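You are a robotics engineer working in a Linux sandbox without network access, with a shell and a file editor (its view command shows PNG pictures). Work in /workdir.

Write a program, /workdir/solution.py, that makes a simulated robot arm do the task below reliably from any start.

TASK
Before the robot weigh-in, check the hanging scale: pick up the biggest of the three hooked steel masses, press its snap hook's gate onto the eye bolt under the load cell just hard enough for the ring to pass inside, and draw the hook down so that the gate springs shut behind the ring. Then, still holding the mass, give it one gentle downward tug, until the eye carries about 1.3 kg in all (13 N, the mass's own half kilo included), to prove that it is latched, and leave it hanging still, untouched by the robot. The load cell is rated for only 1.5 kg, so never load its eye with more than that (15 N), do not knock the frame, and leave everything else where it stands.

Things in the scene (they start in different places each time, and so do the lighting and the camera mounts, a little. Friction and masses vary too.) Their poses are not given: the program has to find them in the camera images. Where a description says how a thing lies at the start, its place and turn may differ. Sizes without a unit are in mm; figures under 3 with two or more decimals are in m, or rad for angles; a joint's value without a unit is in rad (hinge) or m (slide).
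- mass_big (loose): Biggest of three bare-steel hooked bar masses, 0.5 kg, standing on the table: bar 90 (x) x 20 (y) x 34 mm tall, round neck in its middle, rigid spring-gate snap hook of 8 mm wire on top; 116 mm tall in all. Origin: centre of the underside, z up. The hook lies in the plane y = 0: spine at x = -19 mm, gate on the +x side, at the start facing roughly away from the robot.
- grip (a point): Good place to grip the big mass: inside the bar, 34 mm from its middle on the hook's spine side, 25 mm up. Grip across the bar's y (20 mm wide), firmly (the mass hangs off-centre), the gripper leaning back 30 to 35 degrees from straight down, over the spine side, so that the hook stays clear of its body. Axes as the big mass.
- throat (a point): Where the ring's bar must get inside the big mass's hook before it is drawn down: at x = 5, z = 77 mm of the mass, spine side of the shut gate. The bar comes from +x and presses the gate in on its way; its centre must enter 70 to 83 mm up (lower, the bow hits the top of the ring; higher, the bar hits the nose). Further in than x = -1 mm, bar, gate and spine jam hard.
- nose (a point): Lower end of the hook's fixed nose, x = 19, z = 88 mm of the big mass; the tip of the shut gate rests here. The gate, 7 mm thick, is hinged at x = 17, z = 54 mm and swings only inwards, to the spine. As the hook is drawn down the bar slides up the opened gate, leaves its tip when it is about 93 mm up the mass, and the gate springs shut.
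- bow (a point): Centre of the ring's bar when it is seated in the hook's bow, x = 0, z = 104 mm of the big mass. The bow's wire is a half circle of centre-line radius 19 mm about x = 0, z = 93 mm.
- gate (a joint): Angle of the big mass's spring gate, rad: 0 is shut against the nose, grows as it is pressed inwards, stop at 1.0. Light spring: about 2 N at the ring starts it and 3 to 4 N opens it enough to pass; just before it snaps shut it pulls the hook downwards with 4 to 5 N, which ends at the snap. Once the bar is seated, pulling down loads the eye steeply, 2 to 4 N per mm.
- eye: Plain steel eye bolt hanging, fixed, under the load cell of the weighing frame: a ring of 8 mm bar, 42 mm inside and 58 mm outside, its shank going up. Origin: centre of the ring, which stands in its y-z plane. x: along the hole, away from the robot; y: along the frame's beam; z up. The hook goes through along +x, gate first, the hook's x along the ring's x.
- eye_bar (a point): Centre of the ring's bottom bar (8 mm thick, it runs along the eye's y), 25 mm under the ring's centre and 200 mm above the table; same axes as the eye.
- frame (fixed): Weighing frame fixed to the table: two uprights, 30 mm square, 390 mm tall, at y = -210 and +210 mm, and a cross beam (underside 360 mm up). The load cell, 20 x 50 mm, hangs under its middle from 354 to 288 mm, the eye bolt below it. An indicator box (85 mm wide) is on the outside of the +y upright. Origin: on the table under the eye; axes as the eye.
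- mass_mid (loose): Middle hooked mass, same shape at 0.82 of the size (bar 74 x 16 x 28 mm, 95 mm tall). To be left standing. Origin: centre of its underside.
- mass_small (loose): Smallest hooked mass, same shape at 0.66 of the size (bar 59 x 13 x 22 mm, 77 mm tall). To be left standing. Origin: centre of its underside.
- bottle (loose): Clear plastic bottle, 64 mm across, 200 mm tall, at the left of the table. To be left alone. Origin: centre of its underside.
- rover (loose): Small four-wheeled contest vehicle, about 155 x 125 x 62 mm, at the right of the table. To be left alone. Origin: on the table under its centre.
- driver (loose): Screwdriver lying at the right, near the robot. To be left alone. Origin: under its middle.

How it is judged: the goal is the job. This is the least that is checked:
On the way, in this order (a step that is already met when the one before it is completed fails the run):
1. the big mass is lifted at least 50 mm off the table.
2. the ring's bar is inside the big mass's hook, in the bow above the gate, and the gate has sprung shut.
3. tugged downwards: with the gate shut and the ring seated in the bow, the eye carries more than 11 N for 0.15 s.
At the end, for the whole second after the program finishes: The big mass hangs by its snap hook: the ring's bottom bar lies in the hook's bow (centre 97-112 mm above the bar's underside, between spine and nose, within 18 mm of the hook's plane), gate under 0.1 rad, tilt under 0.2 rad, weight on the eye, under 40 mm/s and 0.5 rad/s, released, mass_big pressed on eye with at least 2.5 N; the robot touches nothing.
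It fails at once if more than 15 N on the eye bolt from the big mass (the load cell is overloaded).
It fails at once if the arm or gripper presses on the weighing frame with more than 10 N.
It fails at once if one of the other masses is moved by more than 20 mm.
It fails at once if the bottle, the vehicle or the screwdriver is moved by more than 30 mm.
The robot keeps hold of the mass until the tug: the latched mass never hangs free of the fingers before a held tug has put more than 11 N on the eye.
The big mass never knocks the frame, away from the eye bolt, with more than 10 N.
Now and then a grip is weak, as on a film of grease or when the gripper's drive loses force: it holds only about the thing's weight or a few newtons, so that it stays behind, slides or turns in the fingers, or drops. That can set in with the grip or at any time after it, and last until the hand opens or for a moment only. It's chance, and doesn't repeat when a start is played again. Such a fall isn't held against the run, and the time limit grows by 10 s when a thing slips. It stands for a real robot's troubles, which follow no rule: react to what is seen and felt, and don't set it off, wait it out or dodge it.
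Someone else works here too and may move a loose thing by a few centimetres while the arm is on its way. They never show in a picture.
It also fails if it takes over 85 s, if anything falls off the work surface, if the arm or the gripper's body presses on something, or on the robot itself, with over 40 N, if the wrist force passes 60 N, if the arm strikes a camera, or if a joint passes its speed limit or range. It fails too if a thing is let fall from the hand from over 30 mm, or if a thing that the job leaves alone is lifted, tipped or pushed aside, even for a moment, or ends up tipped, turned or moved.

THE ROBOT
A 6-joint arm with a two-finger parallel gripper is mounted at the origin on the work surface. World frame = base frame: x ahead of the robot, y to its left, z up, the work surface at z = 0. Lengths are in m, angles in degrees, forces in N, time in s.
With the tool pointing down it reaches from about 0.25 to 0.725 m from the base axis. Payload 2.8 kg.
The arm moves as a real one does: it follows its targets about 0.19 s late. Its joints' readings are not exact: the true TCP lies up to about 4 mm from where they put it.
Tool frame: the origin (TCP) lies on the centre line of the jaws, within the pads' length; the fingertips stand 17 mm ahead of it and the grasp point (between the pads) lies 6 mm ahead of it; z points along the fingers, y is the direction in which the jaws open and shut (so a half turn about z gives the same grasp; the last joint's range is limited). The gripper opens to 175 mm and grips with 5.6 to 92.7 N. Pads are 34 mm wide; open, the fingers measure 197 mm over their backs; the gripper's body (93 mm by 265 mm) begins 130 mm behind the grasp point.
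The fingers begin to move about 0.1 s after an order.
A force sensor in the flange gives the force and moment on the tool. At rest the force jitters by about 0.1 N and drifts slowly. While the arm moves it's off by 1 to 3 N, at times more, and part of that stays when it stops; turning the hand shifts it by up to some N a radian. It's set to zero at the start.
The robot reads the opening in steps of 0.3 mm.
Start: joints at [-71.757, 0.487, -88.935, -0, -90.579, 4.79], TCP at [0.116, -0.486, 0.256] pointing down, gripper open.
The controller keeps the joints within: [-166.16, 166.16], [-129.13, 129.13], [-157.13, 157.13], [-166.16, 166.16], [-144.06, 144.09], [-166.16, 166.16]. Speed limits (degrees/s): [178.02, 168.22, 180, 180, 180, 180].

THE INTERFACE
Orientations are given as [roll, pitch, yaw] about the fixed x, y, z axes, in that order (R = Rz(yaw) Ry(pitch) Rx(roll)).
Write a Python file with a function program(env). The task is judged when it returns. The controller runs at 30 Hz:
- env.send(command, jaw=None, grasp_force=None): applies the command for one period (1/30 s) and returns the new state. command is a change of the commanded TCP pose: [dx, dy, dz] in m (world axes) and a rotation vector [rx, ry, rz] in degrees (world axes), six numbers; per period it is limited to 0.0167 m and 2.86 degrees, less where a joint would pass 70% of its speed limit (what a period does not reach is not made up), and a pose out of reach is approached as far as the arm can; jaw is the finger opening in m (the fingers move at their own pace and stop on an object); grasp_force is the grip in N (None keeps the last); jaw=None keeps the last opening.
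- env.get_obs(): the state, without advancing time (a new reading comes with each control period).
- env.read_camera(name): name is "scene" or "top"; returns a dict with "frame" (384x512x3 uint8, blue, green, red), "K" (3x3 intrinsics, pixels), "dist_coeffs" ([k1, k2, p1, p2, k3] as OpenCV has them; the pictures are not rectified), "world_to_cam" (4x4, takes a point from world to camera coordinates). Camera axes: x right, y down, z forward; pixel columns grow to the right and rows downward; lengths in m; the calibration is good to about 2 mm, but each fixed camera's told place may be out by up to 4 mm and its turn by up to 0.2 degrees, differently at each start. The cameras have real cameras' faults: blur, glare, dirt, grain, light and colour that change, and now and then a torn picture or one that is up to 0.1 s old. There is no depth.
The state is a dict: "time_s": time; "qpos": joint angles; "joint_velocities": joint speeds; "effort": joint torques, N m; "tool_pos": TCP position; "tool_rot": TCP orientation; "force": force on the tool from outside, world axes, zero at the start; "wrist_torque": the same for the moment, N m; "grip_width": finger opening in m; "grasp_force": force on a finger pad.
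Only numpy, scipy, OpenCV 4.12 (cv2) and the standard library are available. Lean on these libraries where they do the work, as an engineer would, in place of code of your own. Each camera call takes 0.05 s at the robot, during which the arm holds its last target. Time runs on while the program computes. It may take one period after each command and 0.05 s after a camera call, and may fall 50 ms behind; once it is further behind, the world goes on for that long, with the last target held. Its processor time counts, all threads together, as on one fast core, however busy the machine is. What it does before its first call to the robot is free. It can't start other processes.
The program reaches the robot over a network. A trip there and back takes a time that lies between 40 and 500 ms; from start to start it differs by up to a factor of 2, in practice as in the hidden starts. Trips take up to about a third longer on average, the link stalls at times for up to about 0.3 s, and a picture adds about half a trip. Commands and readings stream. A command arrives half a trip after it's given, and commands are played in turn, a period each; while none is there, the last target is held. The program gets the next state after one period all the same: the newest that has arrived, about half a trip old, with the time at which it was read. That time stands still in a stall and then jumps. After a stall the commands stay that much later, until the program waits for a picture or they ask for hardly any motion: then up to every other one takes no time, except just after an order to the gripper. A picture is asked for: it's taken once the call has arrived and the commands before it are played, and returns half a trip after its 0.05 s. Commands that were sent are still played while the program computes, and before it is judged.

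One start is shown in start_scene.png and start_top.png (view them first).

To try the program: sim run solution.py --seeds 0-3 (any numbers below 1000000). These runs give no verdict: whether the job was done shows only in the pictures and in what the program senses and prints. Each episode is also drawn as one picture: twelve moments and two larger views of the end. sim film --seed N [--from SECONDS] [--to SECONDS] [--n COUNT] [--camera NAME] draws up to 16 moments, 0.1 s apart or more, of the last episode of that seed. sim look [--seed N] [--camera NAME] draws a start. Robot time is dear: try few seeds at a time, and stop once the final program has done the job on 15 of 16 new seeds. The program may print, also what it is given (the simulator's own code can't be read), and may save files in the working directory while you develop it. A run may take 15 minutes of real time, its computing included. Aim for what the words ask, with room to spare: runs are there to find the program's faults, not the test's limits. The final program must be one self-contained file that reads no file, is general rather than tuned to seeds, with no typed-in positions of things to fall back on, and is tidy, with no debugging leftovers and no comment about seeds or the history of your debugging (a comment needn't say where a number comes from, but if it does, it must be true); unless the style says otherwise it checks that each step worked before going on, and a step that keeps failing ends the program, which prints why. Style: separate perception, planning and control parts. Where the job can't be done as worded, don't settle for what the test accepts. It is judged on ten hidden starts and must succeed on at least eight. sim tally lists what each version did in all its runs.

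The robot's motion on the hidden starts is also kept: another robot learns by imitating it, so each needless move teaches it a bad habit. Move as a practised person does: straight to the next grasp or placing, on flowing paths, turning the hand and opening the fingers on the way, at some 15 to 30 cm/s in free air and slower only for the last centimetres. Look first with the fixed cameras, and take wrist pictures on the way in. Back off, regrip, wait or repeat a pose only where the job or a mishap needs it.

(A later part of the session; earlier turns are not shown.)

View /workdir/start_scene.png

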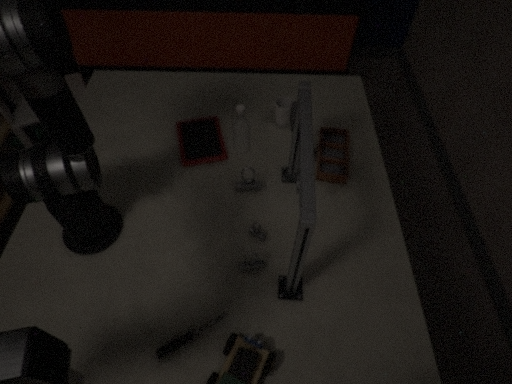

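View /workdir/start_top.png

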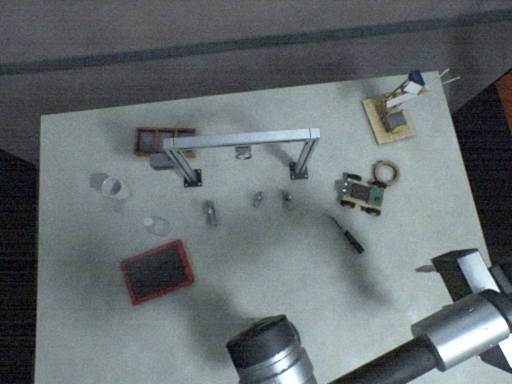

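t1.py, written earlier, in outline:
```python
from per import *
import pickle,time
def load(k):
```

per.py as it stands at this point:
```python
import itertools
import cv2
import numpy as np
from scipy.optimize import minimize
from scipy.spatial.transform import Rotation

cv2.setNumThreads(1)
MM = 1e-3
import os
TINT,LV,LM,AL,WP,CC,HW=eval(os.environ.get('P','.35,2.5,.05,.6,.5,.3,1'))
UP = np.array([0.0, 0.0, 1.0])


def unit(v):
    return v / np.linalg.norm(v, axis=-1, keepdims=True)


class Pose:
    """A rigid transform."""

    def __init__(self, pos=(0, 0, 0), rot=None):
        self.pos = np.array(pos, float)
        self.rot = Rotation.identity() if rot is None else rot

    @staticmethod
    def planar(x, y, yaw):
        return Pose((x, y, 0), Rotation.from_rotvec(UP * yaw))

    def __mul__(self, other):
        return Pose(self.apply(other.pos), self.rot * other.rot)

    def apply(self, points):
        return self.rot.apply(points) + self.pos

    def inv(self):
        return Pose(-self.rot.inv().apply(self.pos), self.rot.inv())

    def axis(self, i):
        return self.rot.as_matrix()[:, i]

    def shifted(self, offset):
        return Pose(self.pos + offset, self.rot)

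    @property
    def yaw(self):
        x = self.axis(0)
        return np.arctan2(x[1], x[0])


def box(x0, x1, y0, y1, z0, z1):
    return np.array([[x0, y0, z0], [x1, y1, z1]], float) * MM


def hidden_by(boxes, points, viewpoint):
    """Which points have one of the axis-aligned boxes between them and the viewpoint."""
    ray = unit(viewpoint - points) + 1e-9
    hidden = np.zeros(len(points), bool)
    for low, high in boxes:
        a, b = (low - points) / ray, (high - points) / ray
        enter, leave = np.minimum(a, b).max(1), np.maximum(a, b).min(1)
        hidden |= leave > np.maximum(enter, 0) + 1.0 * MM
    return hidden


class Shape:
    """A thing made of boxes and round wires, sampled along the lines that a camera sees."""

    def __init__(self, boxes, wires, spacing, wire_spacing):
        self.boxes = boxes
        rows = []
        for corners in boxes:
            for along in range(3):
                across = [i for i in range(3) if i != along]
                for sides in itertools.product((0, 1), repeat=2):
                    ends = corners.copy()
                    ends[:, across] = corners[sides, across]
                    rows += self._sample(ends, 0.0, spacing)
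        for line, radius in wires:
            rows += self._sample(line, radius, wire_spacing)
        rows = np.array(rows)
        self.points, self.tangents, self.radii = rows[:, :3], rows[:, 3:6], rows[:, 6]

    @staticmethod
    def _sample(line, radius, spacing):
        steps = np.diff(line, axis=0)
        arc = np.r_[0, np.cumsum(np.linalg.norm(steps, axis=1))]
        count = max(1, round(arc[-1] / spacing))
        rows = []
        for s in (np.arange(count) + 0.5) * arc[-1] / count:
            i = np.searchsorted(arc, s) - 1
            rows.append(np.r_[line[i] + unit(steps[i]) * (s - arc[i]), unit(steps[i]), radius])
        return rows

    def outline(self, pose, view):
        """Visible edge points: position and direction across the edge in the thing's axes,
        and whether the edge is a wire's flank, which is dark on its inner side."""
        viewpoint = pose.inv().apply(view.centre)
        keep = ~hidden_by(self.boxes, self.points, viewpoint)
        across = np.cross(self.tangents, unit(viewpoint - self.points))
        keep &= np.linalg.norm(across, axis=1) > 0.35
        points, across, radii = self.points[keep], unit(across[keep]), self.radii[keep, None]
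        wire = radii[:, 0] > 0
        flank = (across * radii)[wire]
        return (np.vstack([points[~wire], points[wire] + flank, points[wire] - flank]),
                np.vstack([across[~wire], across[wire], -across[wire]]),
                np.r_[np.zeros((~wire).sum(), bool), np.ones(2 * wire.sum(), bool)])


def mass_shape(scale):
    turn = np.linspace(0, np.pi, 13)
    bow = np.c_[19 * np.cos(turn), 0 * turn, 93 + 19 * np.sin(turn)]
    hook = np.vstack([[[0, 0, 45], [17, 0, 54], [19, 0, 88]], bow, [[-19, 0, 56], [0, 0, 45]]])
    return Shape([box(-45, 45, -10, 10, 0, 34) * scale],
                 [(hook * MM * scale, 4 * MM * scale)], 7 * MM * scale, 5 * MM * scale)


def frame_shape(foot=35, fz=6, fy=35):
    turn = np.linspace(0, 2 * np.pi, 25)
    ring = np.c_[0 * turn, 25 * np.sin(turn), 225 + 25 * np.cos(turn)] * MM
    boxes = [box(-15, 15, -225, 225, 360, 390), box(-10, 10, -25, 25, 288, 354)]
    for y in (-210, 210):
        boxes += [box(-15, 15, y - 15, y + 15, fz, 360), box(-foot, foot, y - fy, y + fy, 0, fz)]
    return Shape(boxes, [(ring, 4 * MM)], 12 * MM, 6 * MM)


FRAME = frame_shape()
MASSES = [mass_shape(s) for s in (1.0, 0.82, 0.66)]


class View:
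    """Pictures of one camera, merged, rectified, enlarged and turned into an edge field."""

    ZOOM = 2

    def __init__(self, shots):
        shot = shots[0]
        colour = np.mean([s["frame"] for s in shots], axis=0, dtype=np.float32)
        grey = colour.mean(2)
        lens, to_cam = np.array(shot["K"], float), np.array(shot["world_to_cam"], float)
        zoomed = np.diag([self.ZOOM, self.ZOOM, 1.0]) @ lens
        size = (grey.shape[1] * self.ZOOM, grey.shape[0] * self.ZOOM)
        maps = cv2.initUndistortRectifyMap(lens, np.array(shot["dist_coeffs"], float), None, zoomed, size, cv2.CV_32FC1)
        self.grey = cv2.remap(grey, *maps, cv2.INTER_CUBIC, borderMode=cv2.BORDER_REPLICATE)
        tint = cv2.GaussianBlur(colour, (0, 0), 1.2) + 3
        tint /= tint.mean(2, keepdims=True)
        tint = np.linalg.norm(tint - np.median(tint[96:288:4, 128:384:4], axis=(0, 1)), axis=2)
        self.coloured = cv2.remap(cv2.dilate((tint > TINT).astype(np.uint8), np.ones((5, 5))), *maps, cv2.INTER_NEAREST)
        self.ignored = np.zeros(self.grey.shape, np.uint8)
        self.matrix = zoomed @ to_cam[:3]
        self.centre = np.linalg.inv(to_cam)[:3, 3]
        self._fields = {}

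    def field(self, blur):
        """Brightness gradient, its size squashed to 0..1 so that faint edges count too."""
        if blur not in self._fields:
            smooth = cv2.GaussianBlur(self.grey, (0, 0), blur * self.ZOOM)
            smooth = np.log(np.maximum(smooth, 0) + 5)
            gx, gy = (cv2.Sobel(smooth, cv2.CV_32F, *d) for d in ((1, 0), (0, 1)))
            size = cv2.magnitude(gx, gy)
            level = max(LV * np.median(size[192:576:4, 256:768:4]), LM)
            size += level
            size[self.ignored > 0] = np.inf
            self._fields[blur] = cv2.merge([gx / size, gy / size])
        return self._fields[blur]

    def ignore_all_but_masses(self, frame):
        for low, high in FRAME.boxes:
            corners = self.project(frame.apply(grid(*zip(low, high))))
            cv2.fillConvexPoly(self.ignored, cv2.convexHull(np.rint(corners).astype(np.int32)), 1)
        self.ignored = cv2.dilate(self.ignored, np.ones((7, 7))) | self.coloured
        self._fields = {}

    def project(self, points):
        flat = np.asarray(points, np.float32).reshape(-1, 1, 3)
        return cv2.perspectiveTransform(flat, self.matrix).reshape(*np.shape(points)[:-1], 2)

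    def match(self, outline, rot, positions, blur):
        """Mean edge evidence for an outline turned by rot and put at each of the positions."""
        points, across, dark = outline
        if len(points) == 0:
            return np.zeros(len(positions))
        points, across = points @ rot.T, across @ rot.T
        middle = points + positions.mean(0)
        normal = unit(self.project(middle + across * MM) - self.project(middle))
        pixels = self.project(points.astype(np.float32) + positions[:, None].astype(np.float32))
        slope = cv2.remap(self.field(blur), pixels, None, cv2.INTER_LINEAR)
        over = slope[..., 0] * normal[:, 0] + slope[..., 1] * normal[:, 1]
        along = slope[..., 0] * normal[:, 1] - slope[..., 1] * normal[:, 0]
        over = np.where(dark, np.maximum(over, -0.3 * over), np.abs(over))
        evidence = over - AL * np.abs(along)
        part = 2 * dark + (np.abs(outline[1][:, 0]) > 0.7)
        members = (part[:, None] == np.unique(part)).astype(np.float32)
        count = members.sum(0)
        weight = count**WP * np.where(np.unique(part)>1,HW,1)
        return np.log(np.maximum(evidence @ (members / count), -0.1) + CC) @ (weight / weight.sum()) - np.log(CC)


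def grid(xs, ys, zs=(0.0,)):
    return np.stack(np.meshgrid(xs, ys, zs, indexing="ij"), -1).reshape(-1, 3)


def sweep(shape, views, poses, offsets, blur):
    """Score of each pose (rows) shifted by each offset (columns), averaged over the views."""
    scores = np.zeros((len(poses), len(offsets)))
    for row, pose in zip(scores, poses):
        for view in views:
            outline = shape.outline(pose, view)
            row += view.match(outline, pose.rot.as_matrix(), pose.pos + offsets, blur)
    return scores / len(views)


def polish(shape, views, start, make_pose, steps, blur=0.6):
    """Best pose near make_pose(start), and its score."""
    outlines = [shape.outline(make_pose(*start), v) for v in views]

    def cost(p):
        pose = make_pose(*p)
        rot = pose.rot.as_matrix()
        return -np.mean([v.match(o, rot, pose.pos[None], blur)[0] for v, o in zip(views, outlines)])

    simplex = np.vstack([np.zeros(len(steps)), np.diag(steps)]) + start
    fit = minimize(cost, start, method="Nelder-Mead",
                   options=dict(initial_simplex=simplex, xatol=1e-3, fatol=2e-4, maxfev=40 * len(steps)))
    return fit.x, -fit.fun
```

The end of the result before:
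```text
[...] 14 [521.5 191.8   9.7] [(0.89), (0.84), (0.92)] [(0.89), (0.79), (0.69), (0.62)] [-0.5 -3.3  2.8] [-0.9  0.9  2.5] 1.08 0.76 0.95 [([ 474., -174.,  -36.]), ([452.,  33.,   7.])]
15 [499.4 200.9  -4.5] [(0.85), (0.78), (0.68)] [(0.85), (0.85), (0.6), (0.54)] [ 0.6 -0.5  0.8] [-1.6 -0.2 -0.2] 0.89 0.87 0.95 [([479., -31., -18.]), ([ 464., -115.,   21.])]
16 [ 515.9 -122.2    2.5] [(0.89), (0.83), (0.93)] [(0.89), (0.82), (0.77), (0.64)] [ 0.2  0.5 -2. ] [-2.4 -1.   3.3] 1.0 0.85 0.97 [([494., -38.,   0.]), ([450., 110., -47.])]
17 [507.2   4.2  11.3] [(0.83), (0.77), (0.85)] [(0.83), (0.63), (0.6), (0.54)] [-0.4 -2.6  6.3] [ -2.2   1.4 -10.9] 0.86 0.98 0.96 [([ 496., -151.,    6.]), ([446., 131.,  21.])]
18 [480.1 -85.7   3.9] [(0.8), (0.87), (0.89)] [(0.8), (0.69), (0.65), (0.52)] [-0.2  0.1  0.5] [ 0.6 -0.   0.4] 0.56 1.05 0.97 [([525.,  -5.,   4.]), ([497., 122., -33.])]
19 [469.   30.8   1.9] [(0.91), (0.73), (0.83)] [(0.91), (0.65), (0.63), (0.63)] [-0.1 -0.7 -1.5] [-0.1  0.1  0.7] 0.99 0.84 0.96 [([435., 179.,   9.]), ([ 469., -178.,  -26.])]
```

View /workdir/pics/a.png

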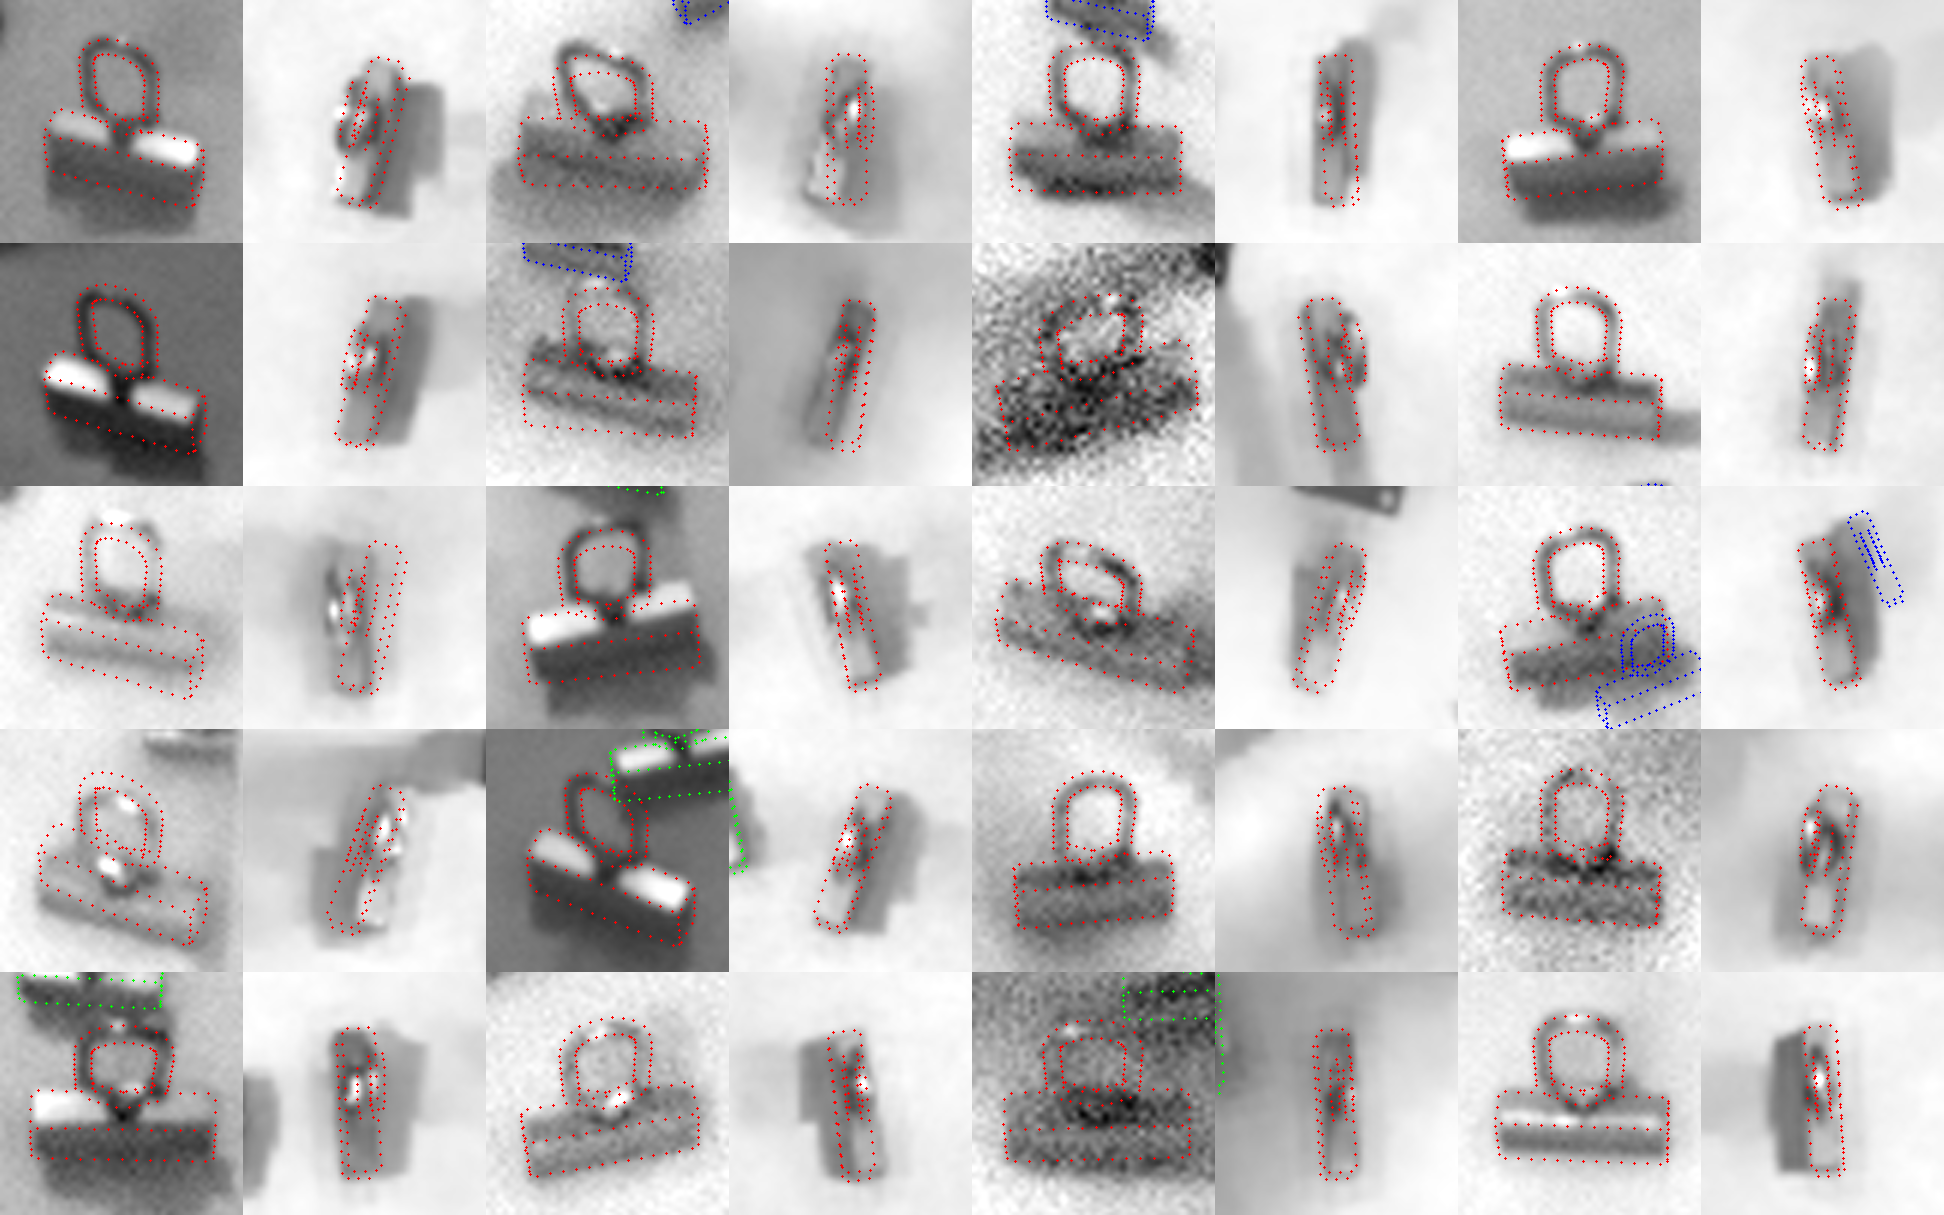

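```bash
cd /workdir; python3 - <<'E'
s=open('per.py').read()
s=s.replace('''            size += level
''','''            size = np.sqrt(cv2.GaussianBlur(size * size, (0, 0), SG * self.ZOOM)) + level
''').replace("CC,HW=","CC,HW,SG=").replace(".35,2.5,.05,.6,.5,.3,1",".25,2.5,.05,.6,.5,.4,1,2.5").replace("size[192:576:4, 256:768:4]), LM","size[192:576:4, 256:768:4]), LM")
open('per.py','w').write(s)
E
OMP_NUM_THREADS=1 python3 t1.py;OMP_NUM_THREADS=1 python3 t2.py | sed 's/np.float64//g;s/np.float32//g;s/array//g'
```

View /workdir/pics/a.png

```text
0 [641.9 -37.9 -10.5] 0.79 1.15 [4.1 0.6 0.4] 0.67 0.38
1 [668.7 -28.1   1.6] 0.98 1.14 [-2.5  2.4  0.1] 1.01 0.34
2 [655.4  91.7   7.5] 0.91 1.14 [ 4.1 -5.2 -0.1] 0.94 0.36
3 [620.6  -5.1  -7. ] 0.82 1.05 [-4.7 -1.2 -0.3] 1.2 0.35
4 [647.6  19.   -7.3] 0.92 1.07 [ 0.2 -0.2 -0.1] 1.16 0.35
5 [673.9   0.8 -12.5] 0.81 1.06 [0.5 3.9 0.5] 1.13 0.34
6 [602.  117.6  -7.2] 0.74 1.17 [ 1.1  0.5 -0.2] 0.97 0.35
7 [ 6.322e+02  1.510e+01 -6.000e-01] 0.88 1.08 [ 1.7  3.6 -0.1] 0.96 0.32
8 [708.8 121.6  15. ] 0.72 1.11 [ 2.4 -1.9 -0. ] 0.8 0.32
9 [ 7.107e+02 -7.770e+01 -1.000e-01] 1.01 1.07 [-7.3  2.3  0.1] 1.0 0.32
10 [ 6.366e+02 -1.000e-01 -1.350e+01] 0.95 1.09 [-0.4 -1.7  0.4] 1.04 0.32
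11 [647.8 -74.   -9.8] 0.88 1.17 [2.5 4.2 0. ] 1.17 0.31
12 [602.3 122.9 -11.2] 0.77 1.14 [ 1.6 -4.9  0.2] 1.07 0.32
13 [677.   71.9  -6.8] 0.8 1.11 [-4.8 -1.5 -0.2] 1.17 0.32
14 [702.8  27.3  12.7] 1.0 1.18 [0.2 0.2 0.1] 0.95 0.32
15 [623.  -76.7 -11.2] 0.94 1.17 [ 0.2 -3.4  0.3] 1.06 0.32
16 [642.6 -47.6  -2.7] 0.87 1.1 [ 6.  -4.1 -0.1] 1.07 0.31
17 [621.4  39.7   5.2] 0.82 1.11 [ 2.9  5.  -0. ] 0.85 0.33
18 [652.6  44.8 -12.4] 0.94 1.14 [ 3.3 -1.9  0.3] 0.98 0.33
19 [655.2  89.4 -12.3] 0.81 1.16 [-4.6 -2.3 -0.3] 1.06 0.32
0 [485.4 200.2 -15.3] [(0.72), (0.73), (0.78)] [(0.72), (0.55), (0.54), (0.48)] [-0.5 -0.2 -2.7] [8.6 0.9 5.4] 1.07 0.63 1.12 [([ 480., -119.,  -21.]), ([486., -21., -14.])]
1 [ 438.1 -132.1  -12. ] [(0.78), (0.89), (0.85)] [(0.78), (0.68), (0.58), (0.49)] [ 0.3 -2.3 -1.8] [ 2.1  1.3 -0.9] 0.95 0.72 1.0 [([511., 122.,   9.]), ([489., -36.,  33.])]
2 [480.   45.7   2.8] [(0.9), (0.78), (0.98)] [(0.9), (0.7), (0.54), (0.54)] [-0.1  2.2 -6. ] [ 0.8 -1.4  4.2] 0.96 0.91 0.97 [([ 497., -138.,   -3.]), ([476., 154., -13.])]
3 [503.5 171.8   8.3] [(0.86), (0.76), (0.62)] [(0.86), (0.68), (0.49), (0.44)] [ 0.  -0.8 -2.2] [1.7 1.2 0.5] 1.01 0.72 0.96 [([466.,  49., -39.]), ([ 475., -200.,   -6.])]
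4 [420.5 148.7 -17.3] [(0.87), (0.87), (0.8)] [(0.87), (0.71), (0.55), (0.5)] [ 0.1 -2.1  0.1] [ 0.9  2.7 -0. ] 1.08 0.78 0.96 [([442.,  17., -12.]), ([ 506., -166.,   34.])]
5 [493.   48.4 -13.7] [(0.82), (0.96), (0.94)] [(0.82), (0.71), (0.51), (0.5)] [-0.  -0.4 -0.1] [ 0.3  0.2 -0.3] 0.83 0.82 0.97 [([ 502., -135.,   11.]), ([468., 142., -12.])]
6 [ 485.5 -188.5   11.8] [(0.78), (0.74), (0.91)] [(0.78), (0.62), (0.57), (0.56)] [-0.3  0.4  1.7] [ 1.  -0.7 -1.5] 0.67 0.92 0.99 [([496., 162., -22.]), ([492.,  25.,  13.])]
7 [476.1 139.6  -4. ] [(1.0), (0.77), (0.92)] [(1.0), (0.59), (0.58), (0.55)] [ 0.4 -0.  -0. ] [-1.7  0.   0. ] 1.03 0.98 0.99 [([ 480., -103.,   23.]), ([518.,  44.,   5.])]
8 [487.8 190.3  -7.1] [(0.74), (0.58), (0.8)] [(0.74), (0.73), (0.46), (0.45)] [ 0.9 -0.9 -0.3] [-2.7  0.5 -1.8] 0.75 0.78 0.99 [([ 431., -175.,  -17.]), ([492., -40.,  -2.])]
9 [469.2  25.7   8.7] [(0.79), (0.87), (0.76)] [(0.79), (0.69), (0.5), (0.48)] [0.3 5.2 6.8] [-0.7 -1.2  2.1] 1.08 0.84 0.98 [([458., 149., -13.]), ([ 431., -301.,   62.])]
10 [ 474.2 -187.4  -14. ] [(0.8), (0.69), (0.81)] [(0.8), (0.64), (0.49), (0.48)] [ 0.1  0.7 -0.4] [-1.5 -0.4 -0.1] 0.83 0.83 0.96 [([434., -23., -14.]), ([520., 147.,   5.])]
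11 [444.3 127.2  12.7] [(0.91), (0.77), (0.59)] [(0.91), (0.63), (0.49), (0.42)] [ 0.3 -1.2 -1. ] [-0.6  0.7  1.1] 1.02 0.84 0.97 [([ 485., -149.,   -6.]), ([447., -50.,  16.])]
12 [489.8  20.6 -16.7] [(0.66), (0.66), (0.68)] [(0.66), (0.57), (0.55), (0.46)] [ 0.3  1.2 -0.8] [-0.9 -2.2 -2.7] 0.76 0.66 0.97 [([ 439., -131.,    9.]), ([528., 128., -10.])]
13 [465.8  45.1 -20.2] [(0.83), (0.79), (0.72)] [(0.83), (0.72), (0.64), (0.59)] [-0.3 -0.8 -0.4] [-3.1  2.1  0.1] 0.97 0.76 1.01 [([496., 131.,  13.]), ([ 444., -186.,    5.])]
14 [522.3 187.2   5.9] [(0.92), (0.79), (0.84)] [(0.92), (0.64), (0.6), (0.55)] [-0.1  0.6  1.3] [ 0.9  0.  -0.8] 1.07 0.79 0.99 [([ 474., -174.,  -37.]), ([452.,  33.,   7.])]
15 [500.1 200.5  -4.8] [(0.83), (0.72), (0.61)] [(0.83), (0.56), (0.44), (0.37)] [-0.   0.1  0.3] [-1.9  0.1 -0.1] 0.85 0.84 0.95 [([479., -31., -25.]), ([ 465., -113.,   22.])]
16 [ 515.7 -119.3    4. ] [(0.85), (0.85), (0.93)] [(0.85), (0.66), (0.63), (0.56)] [ 0.3 -1.2 -0.7] [-0.1  0.8 -0.2] 0.95 0.8 0.97 [([495., -42.,  -6.]), ([449., 111., -45.])]
17 [507.7  -0.5  15.1] [(0.81), (0.72), (0.81)] [(0.81), (0.5), (0.49), (0.45)] [-0.4  0.4  0.3] [ 0.5 -0.1  0.1] 0.83 0.8 0.94 [([ 497., -153.,   -3.]), ([447., 122.,  31.])]
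18 [479.7 -86.4   3.6] [(0.77), (0.77), (0.86)] [(0.77), (0.59), (0.52), (0.43)] [0.1 0.3 0.9] [-0.4  0.4 -0.7] 0.52 1.02 0.97 [([524.,  -4.,   3.]), ([496., 122., -35.])]
19 [469.2  31.9   1.8] [(0.84), (0.77), (0.64)] [(0.84), (0.59), (0.52), (0.47)] [ 0.3 -0.4 -0.2] [-1.3  0.6  1.4] 0.95 0.75 0.94 [([ 472., -175.,  -21.]), ([435., 209.,  10.])]
```

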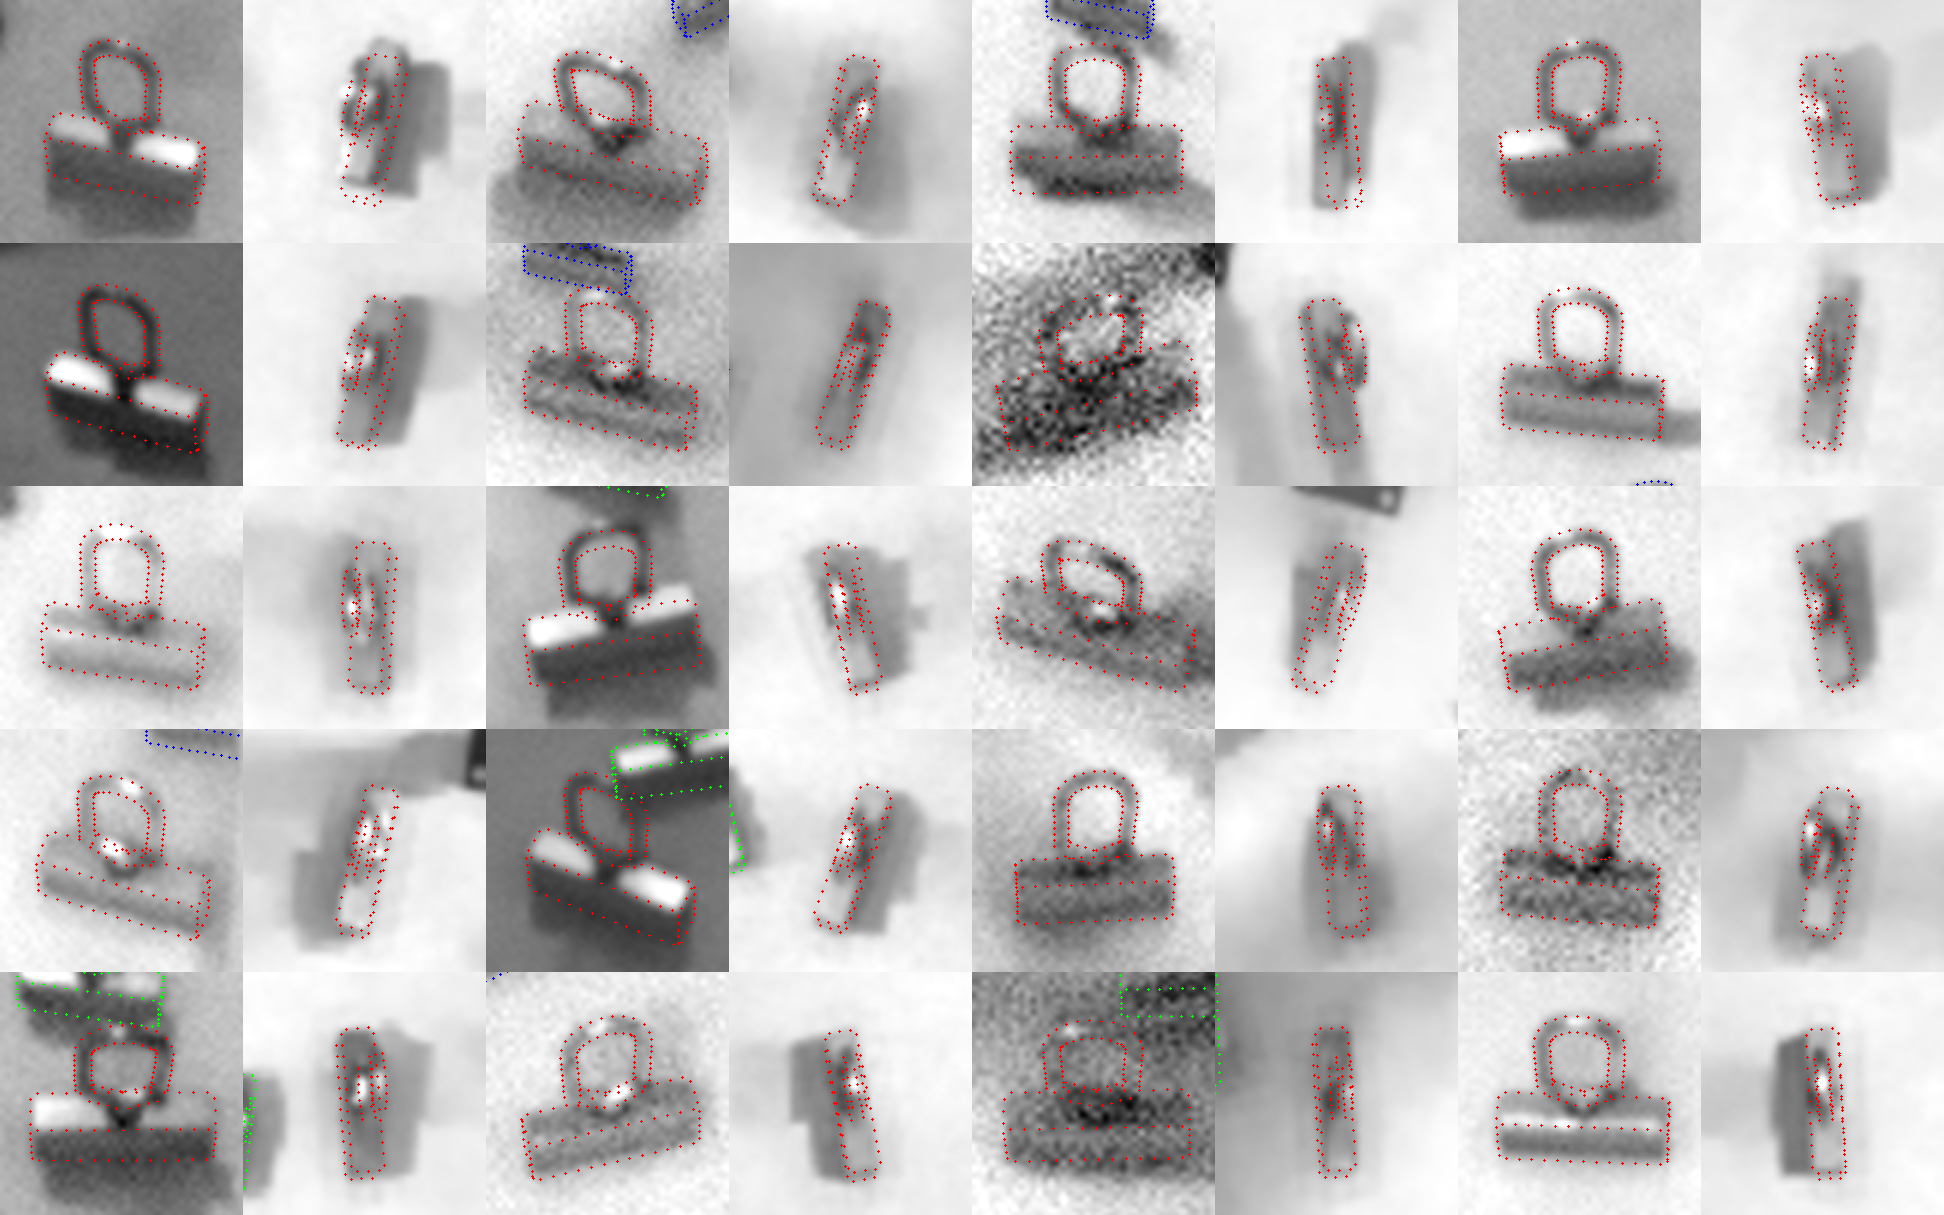

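```bash
cd /workdir; cat > t3.py <<'E'
from t1 import *
M=pickle.load(open('data/ms.pkl','rb'));ims=[]
for k in (0,3,8,14,15,4,11,7):
    s,tp=load(k);m=Pose.planar(*M[k]);o=[]
    T=m*Pose((-.034,0,.025),Rotation.from_euler('xyz',[180,-33,0],degrees=True))
    B=Shape([box(-46,46,-132,132,-200,-130)],[],.01,.01)
    for v in (s,tp):
        o.append(draw(v,[(B,T),(MASSES[0],m)],np.array([.45,.3,.1]),80,3))
    ims.append(np.hstack(o))
cv2.imwrite('pics/a.png',np.vstack([np.hstack(ims[i:i+2]) for i in range(0,8,2)]))
E
python3 t3.py
```

View /workdir/pics/a.png

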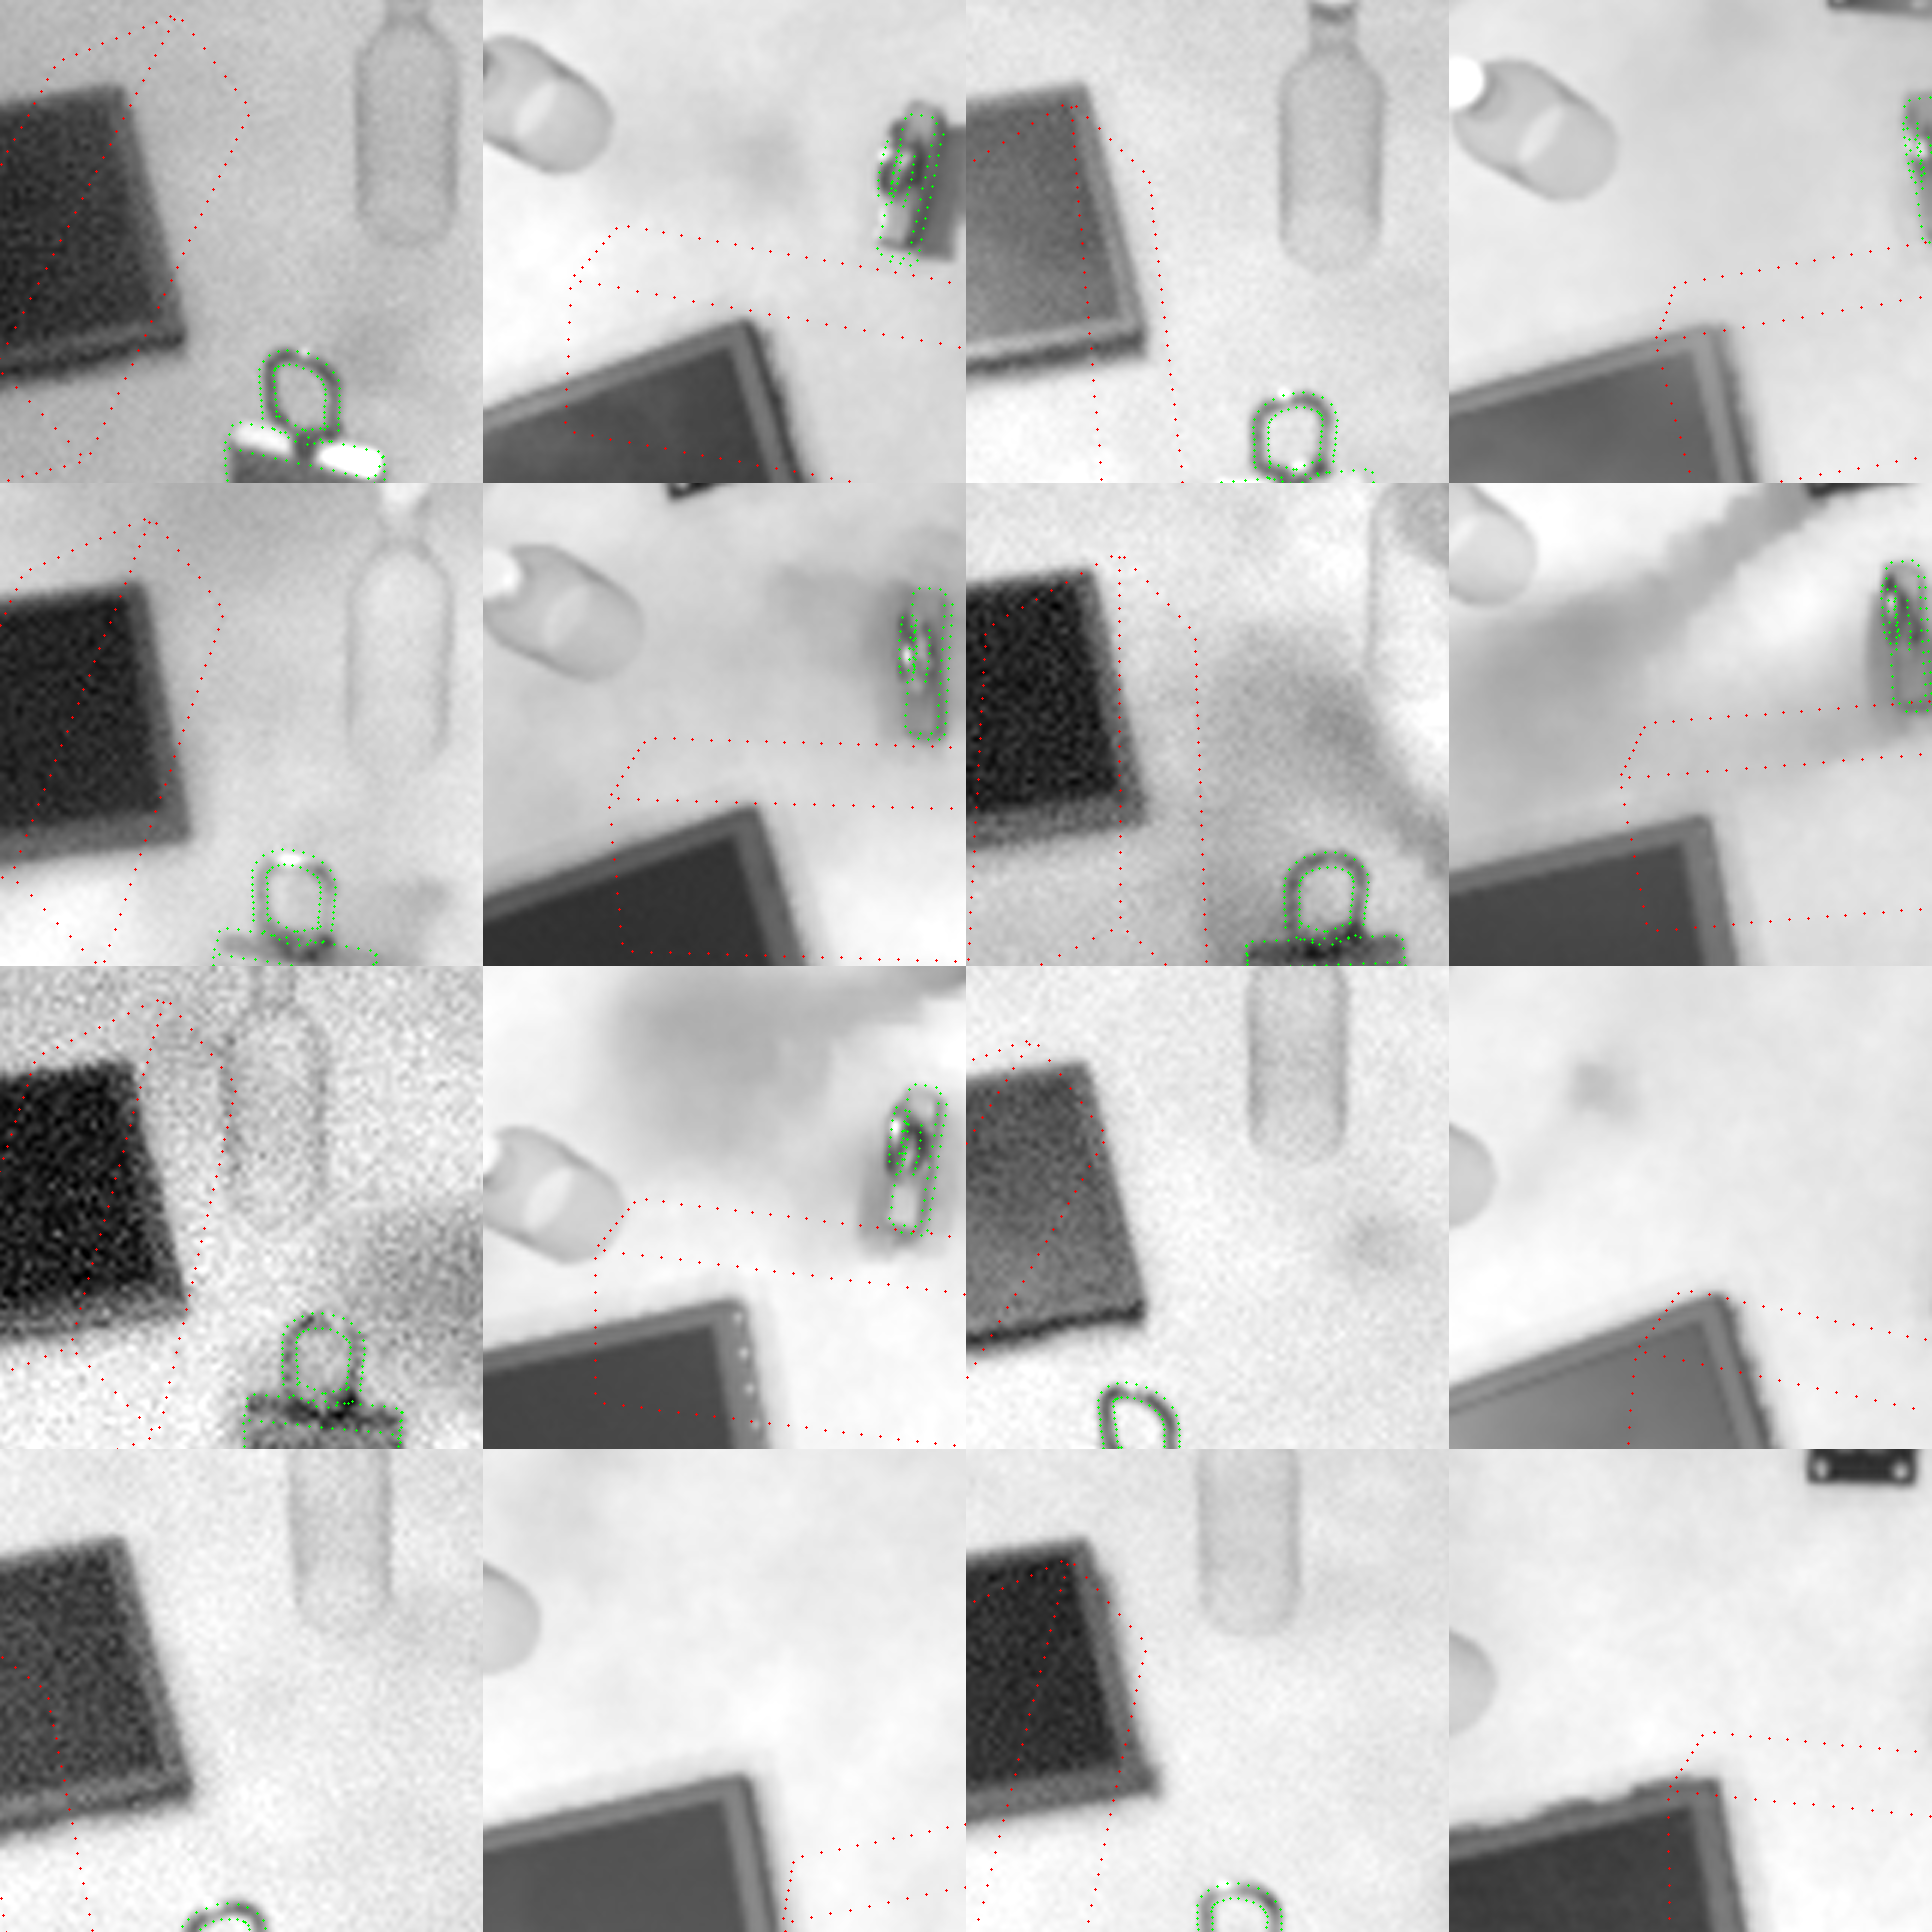

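```bash
cd /workdir; cat per.py > e1.py; cat >> e1.py <<'E'
import pickle
def program(env):
    k=7
    R=pickle.load(open('data/fr.pkl','rb'));M=pickle.load(open('data/ms.pkl','rb'))
    F=Pose.planar(*((R[k][0]+R[k][1])/2));m=Pose.planar(*M[k])
    o=env.get_obs();cur=[Pose(o['tool_pos'],Rotation.from_euler('xyz',o['tool_rot'],degrees=True))]
    log=[];pics=[];tag=['']
    def step(p,**kw):
        c=cur[0];s=env.send(np.r_[p.pos-c.pos,(p.rot*c.rot.inv()).as_rotvec(degrees=True)],**kw);cur[0]=p
        log.append(dict(s,cmd=p.pos,tag=tag[0]));return s
    def go(p,T,ease=True,stop=None,**kw):
        a=cur[0];n=int(T*30);rv=(p.rot*a.rot.inv()).as_rotvec()
        for i in range(1,n+1):
            u=i/n
            if ease:u=u*u*(3-2*u)
            s=step(Pose(a.pos+(p.pos-a.pos)*u,Rotation.from_rotvec(rv*u)*a.rot),**kw)
            if stop and stop(s):break
    def wait(T,**kw):
        for i in range(int(T*30)):step(cur[0],**kw)
    def pic(): pics.append((tag[0],log[-1],[env.read_camera('scene') for i in range(3)],[env.read_camera('top') for i in range(2)]))
    G=Pose((-.034,0,.025),Rotation.from_euler('xyz',[180,-33,0],degrees=True))*Pose((0,0,-.006))
    pre=m*G*Pose((0,0,-.07))
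    tag[0]='go';go(Pose((.4,-.15,.2),pre.rot),2.5,jaw=.056);go(pre.shifted([0,0,.03]),1.5);wait(.5);pic()
    tag[0]='down';go(m*G,1.2);wait(.5);pic();tag[0]='close';wait(1.2,jaw=0,grasp_force=70);pic()
    tag[0]='lift';go(cur[0].shifted([0,0,.123]),1.2);wait(.6);pic()
    at=lambda x,z:F*Pose((-x*MM,0,.2-z*MM))*G
    tag[0]='carry';go(at(70,77),1.5);wait(.6);pic();go(at(40,77),.7);wait(1);pic()
    b=np.mean([s['force'] for s in log[-10:]],0)
    tag[0]='in';go(at(5,77),4,False,lambda s:np.linalg.norm(s['force']-b)>8);wait(1);pic()
    tag[0]='draw';go(at(3,98),3,False,lambda s:np.linalg.norm(s['force']-b)>9);wait(1);pic()
    tag[0]='tug';go(at(0,116),9,False,lambda s:np.linalg.norm(s['force']-b)>11);wait(1)
    tag[0]='ease';go(cur[0].shifted([0,0,.006]),3,False,lambda s:(s['force']-b)[2]<5.5);wait(1)
    tag[0]='open';wait(1,jaw=.05);tag[0]='away';go(cur[0]*Pose((0,0,-.08)),1);wait(.5);pic()
    pickle.dump((log,pics),open('data/e1.pkl','wb'))
E
sim run e1.py --seeds 7; python3 -c "import matplotlib"; ls pics
```

```text
seed 7: ran (43.39 s)
  peaks (forces smoothed over 0.04 s; joint_speed as a share of its limit): {'wrist_N': 18.24, 'joint_speed': 0.53}
seed 7 drawn, picture: /workdir/pics/film_21_7.png
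1 run
a.png
film_21_7.png
look_1.png
m.png
v0.png
v1.png
v2.png
v3.png
Traceback (most recent call last):
  File "<string>", line 1, in <module>
    import matplotlib
ModuleNotFoundError: No module named 'matplotlib'
```

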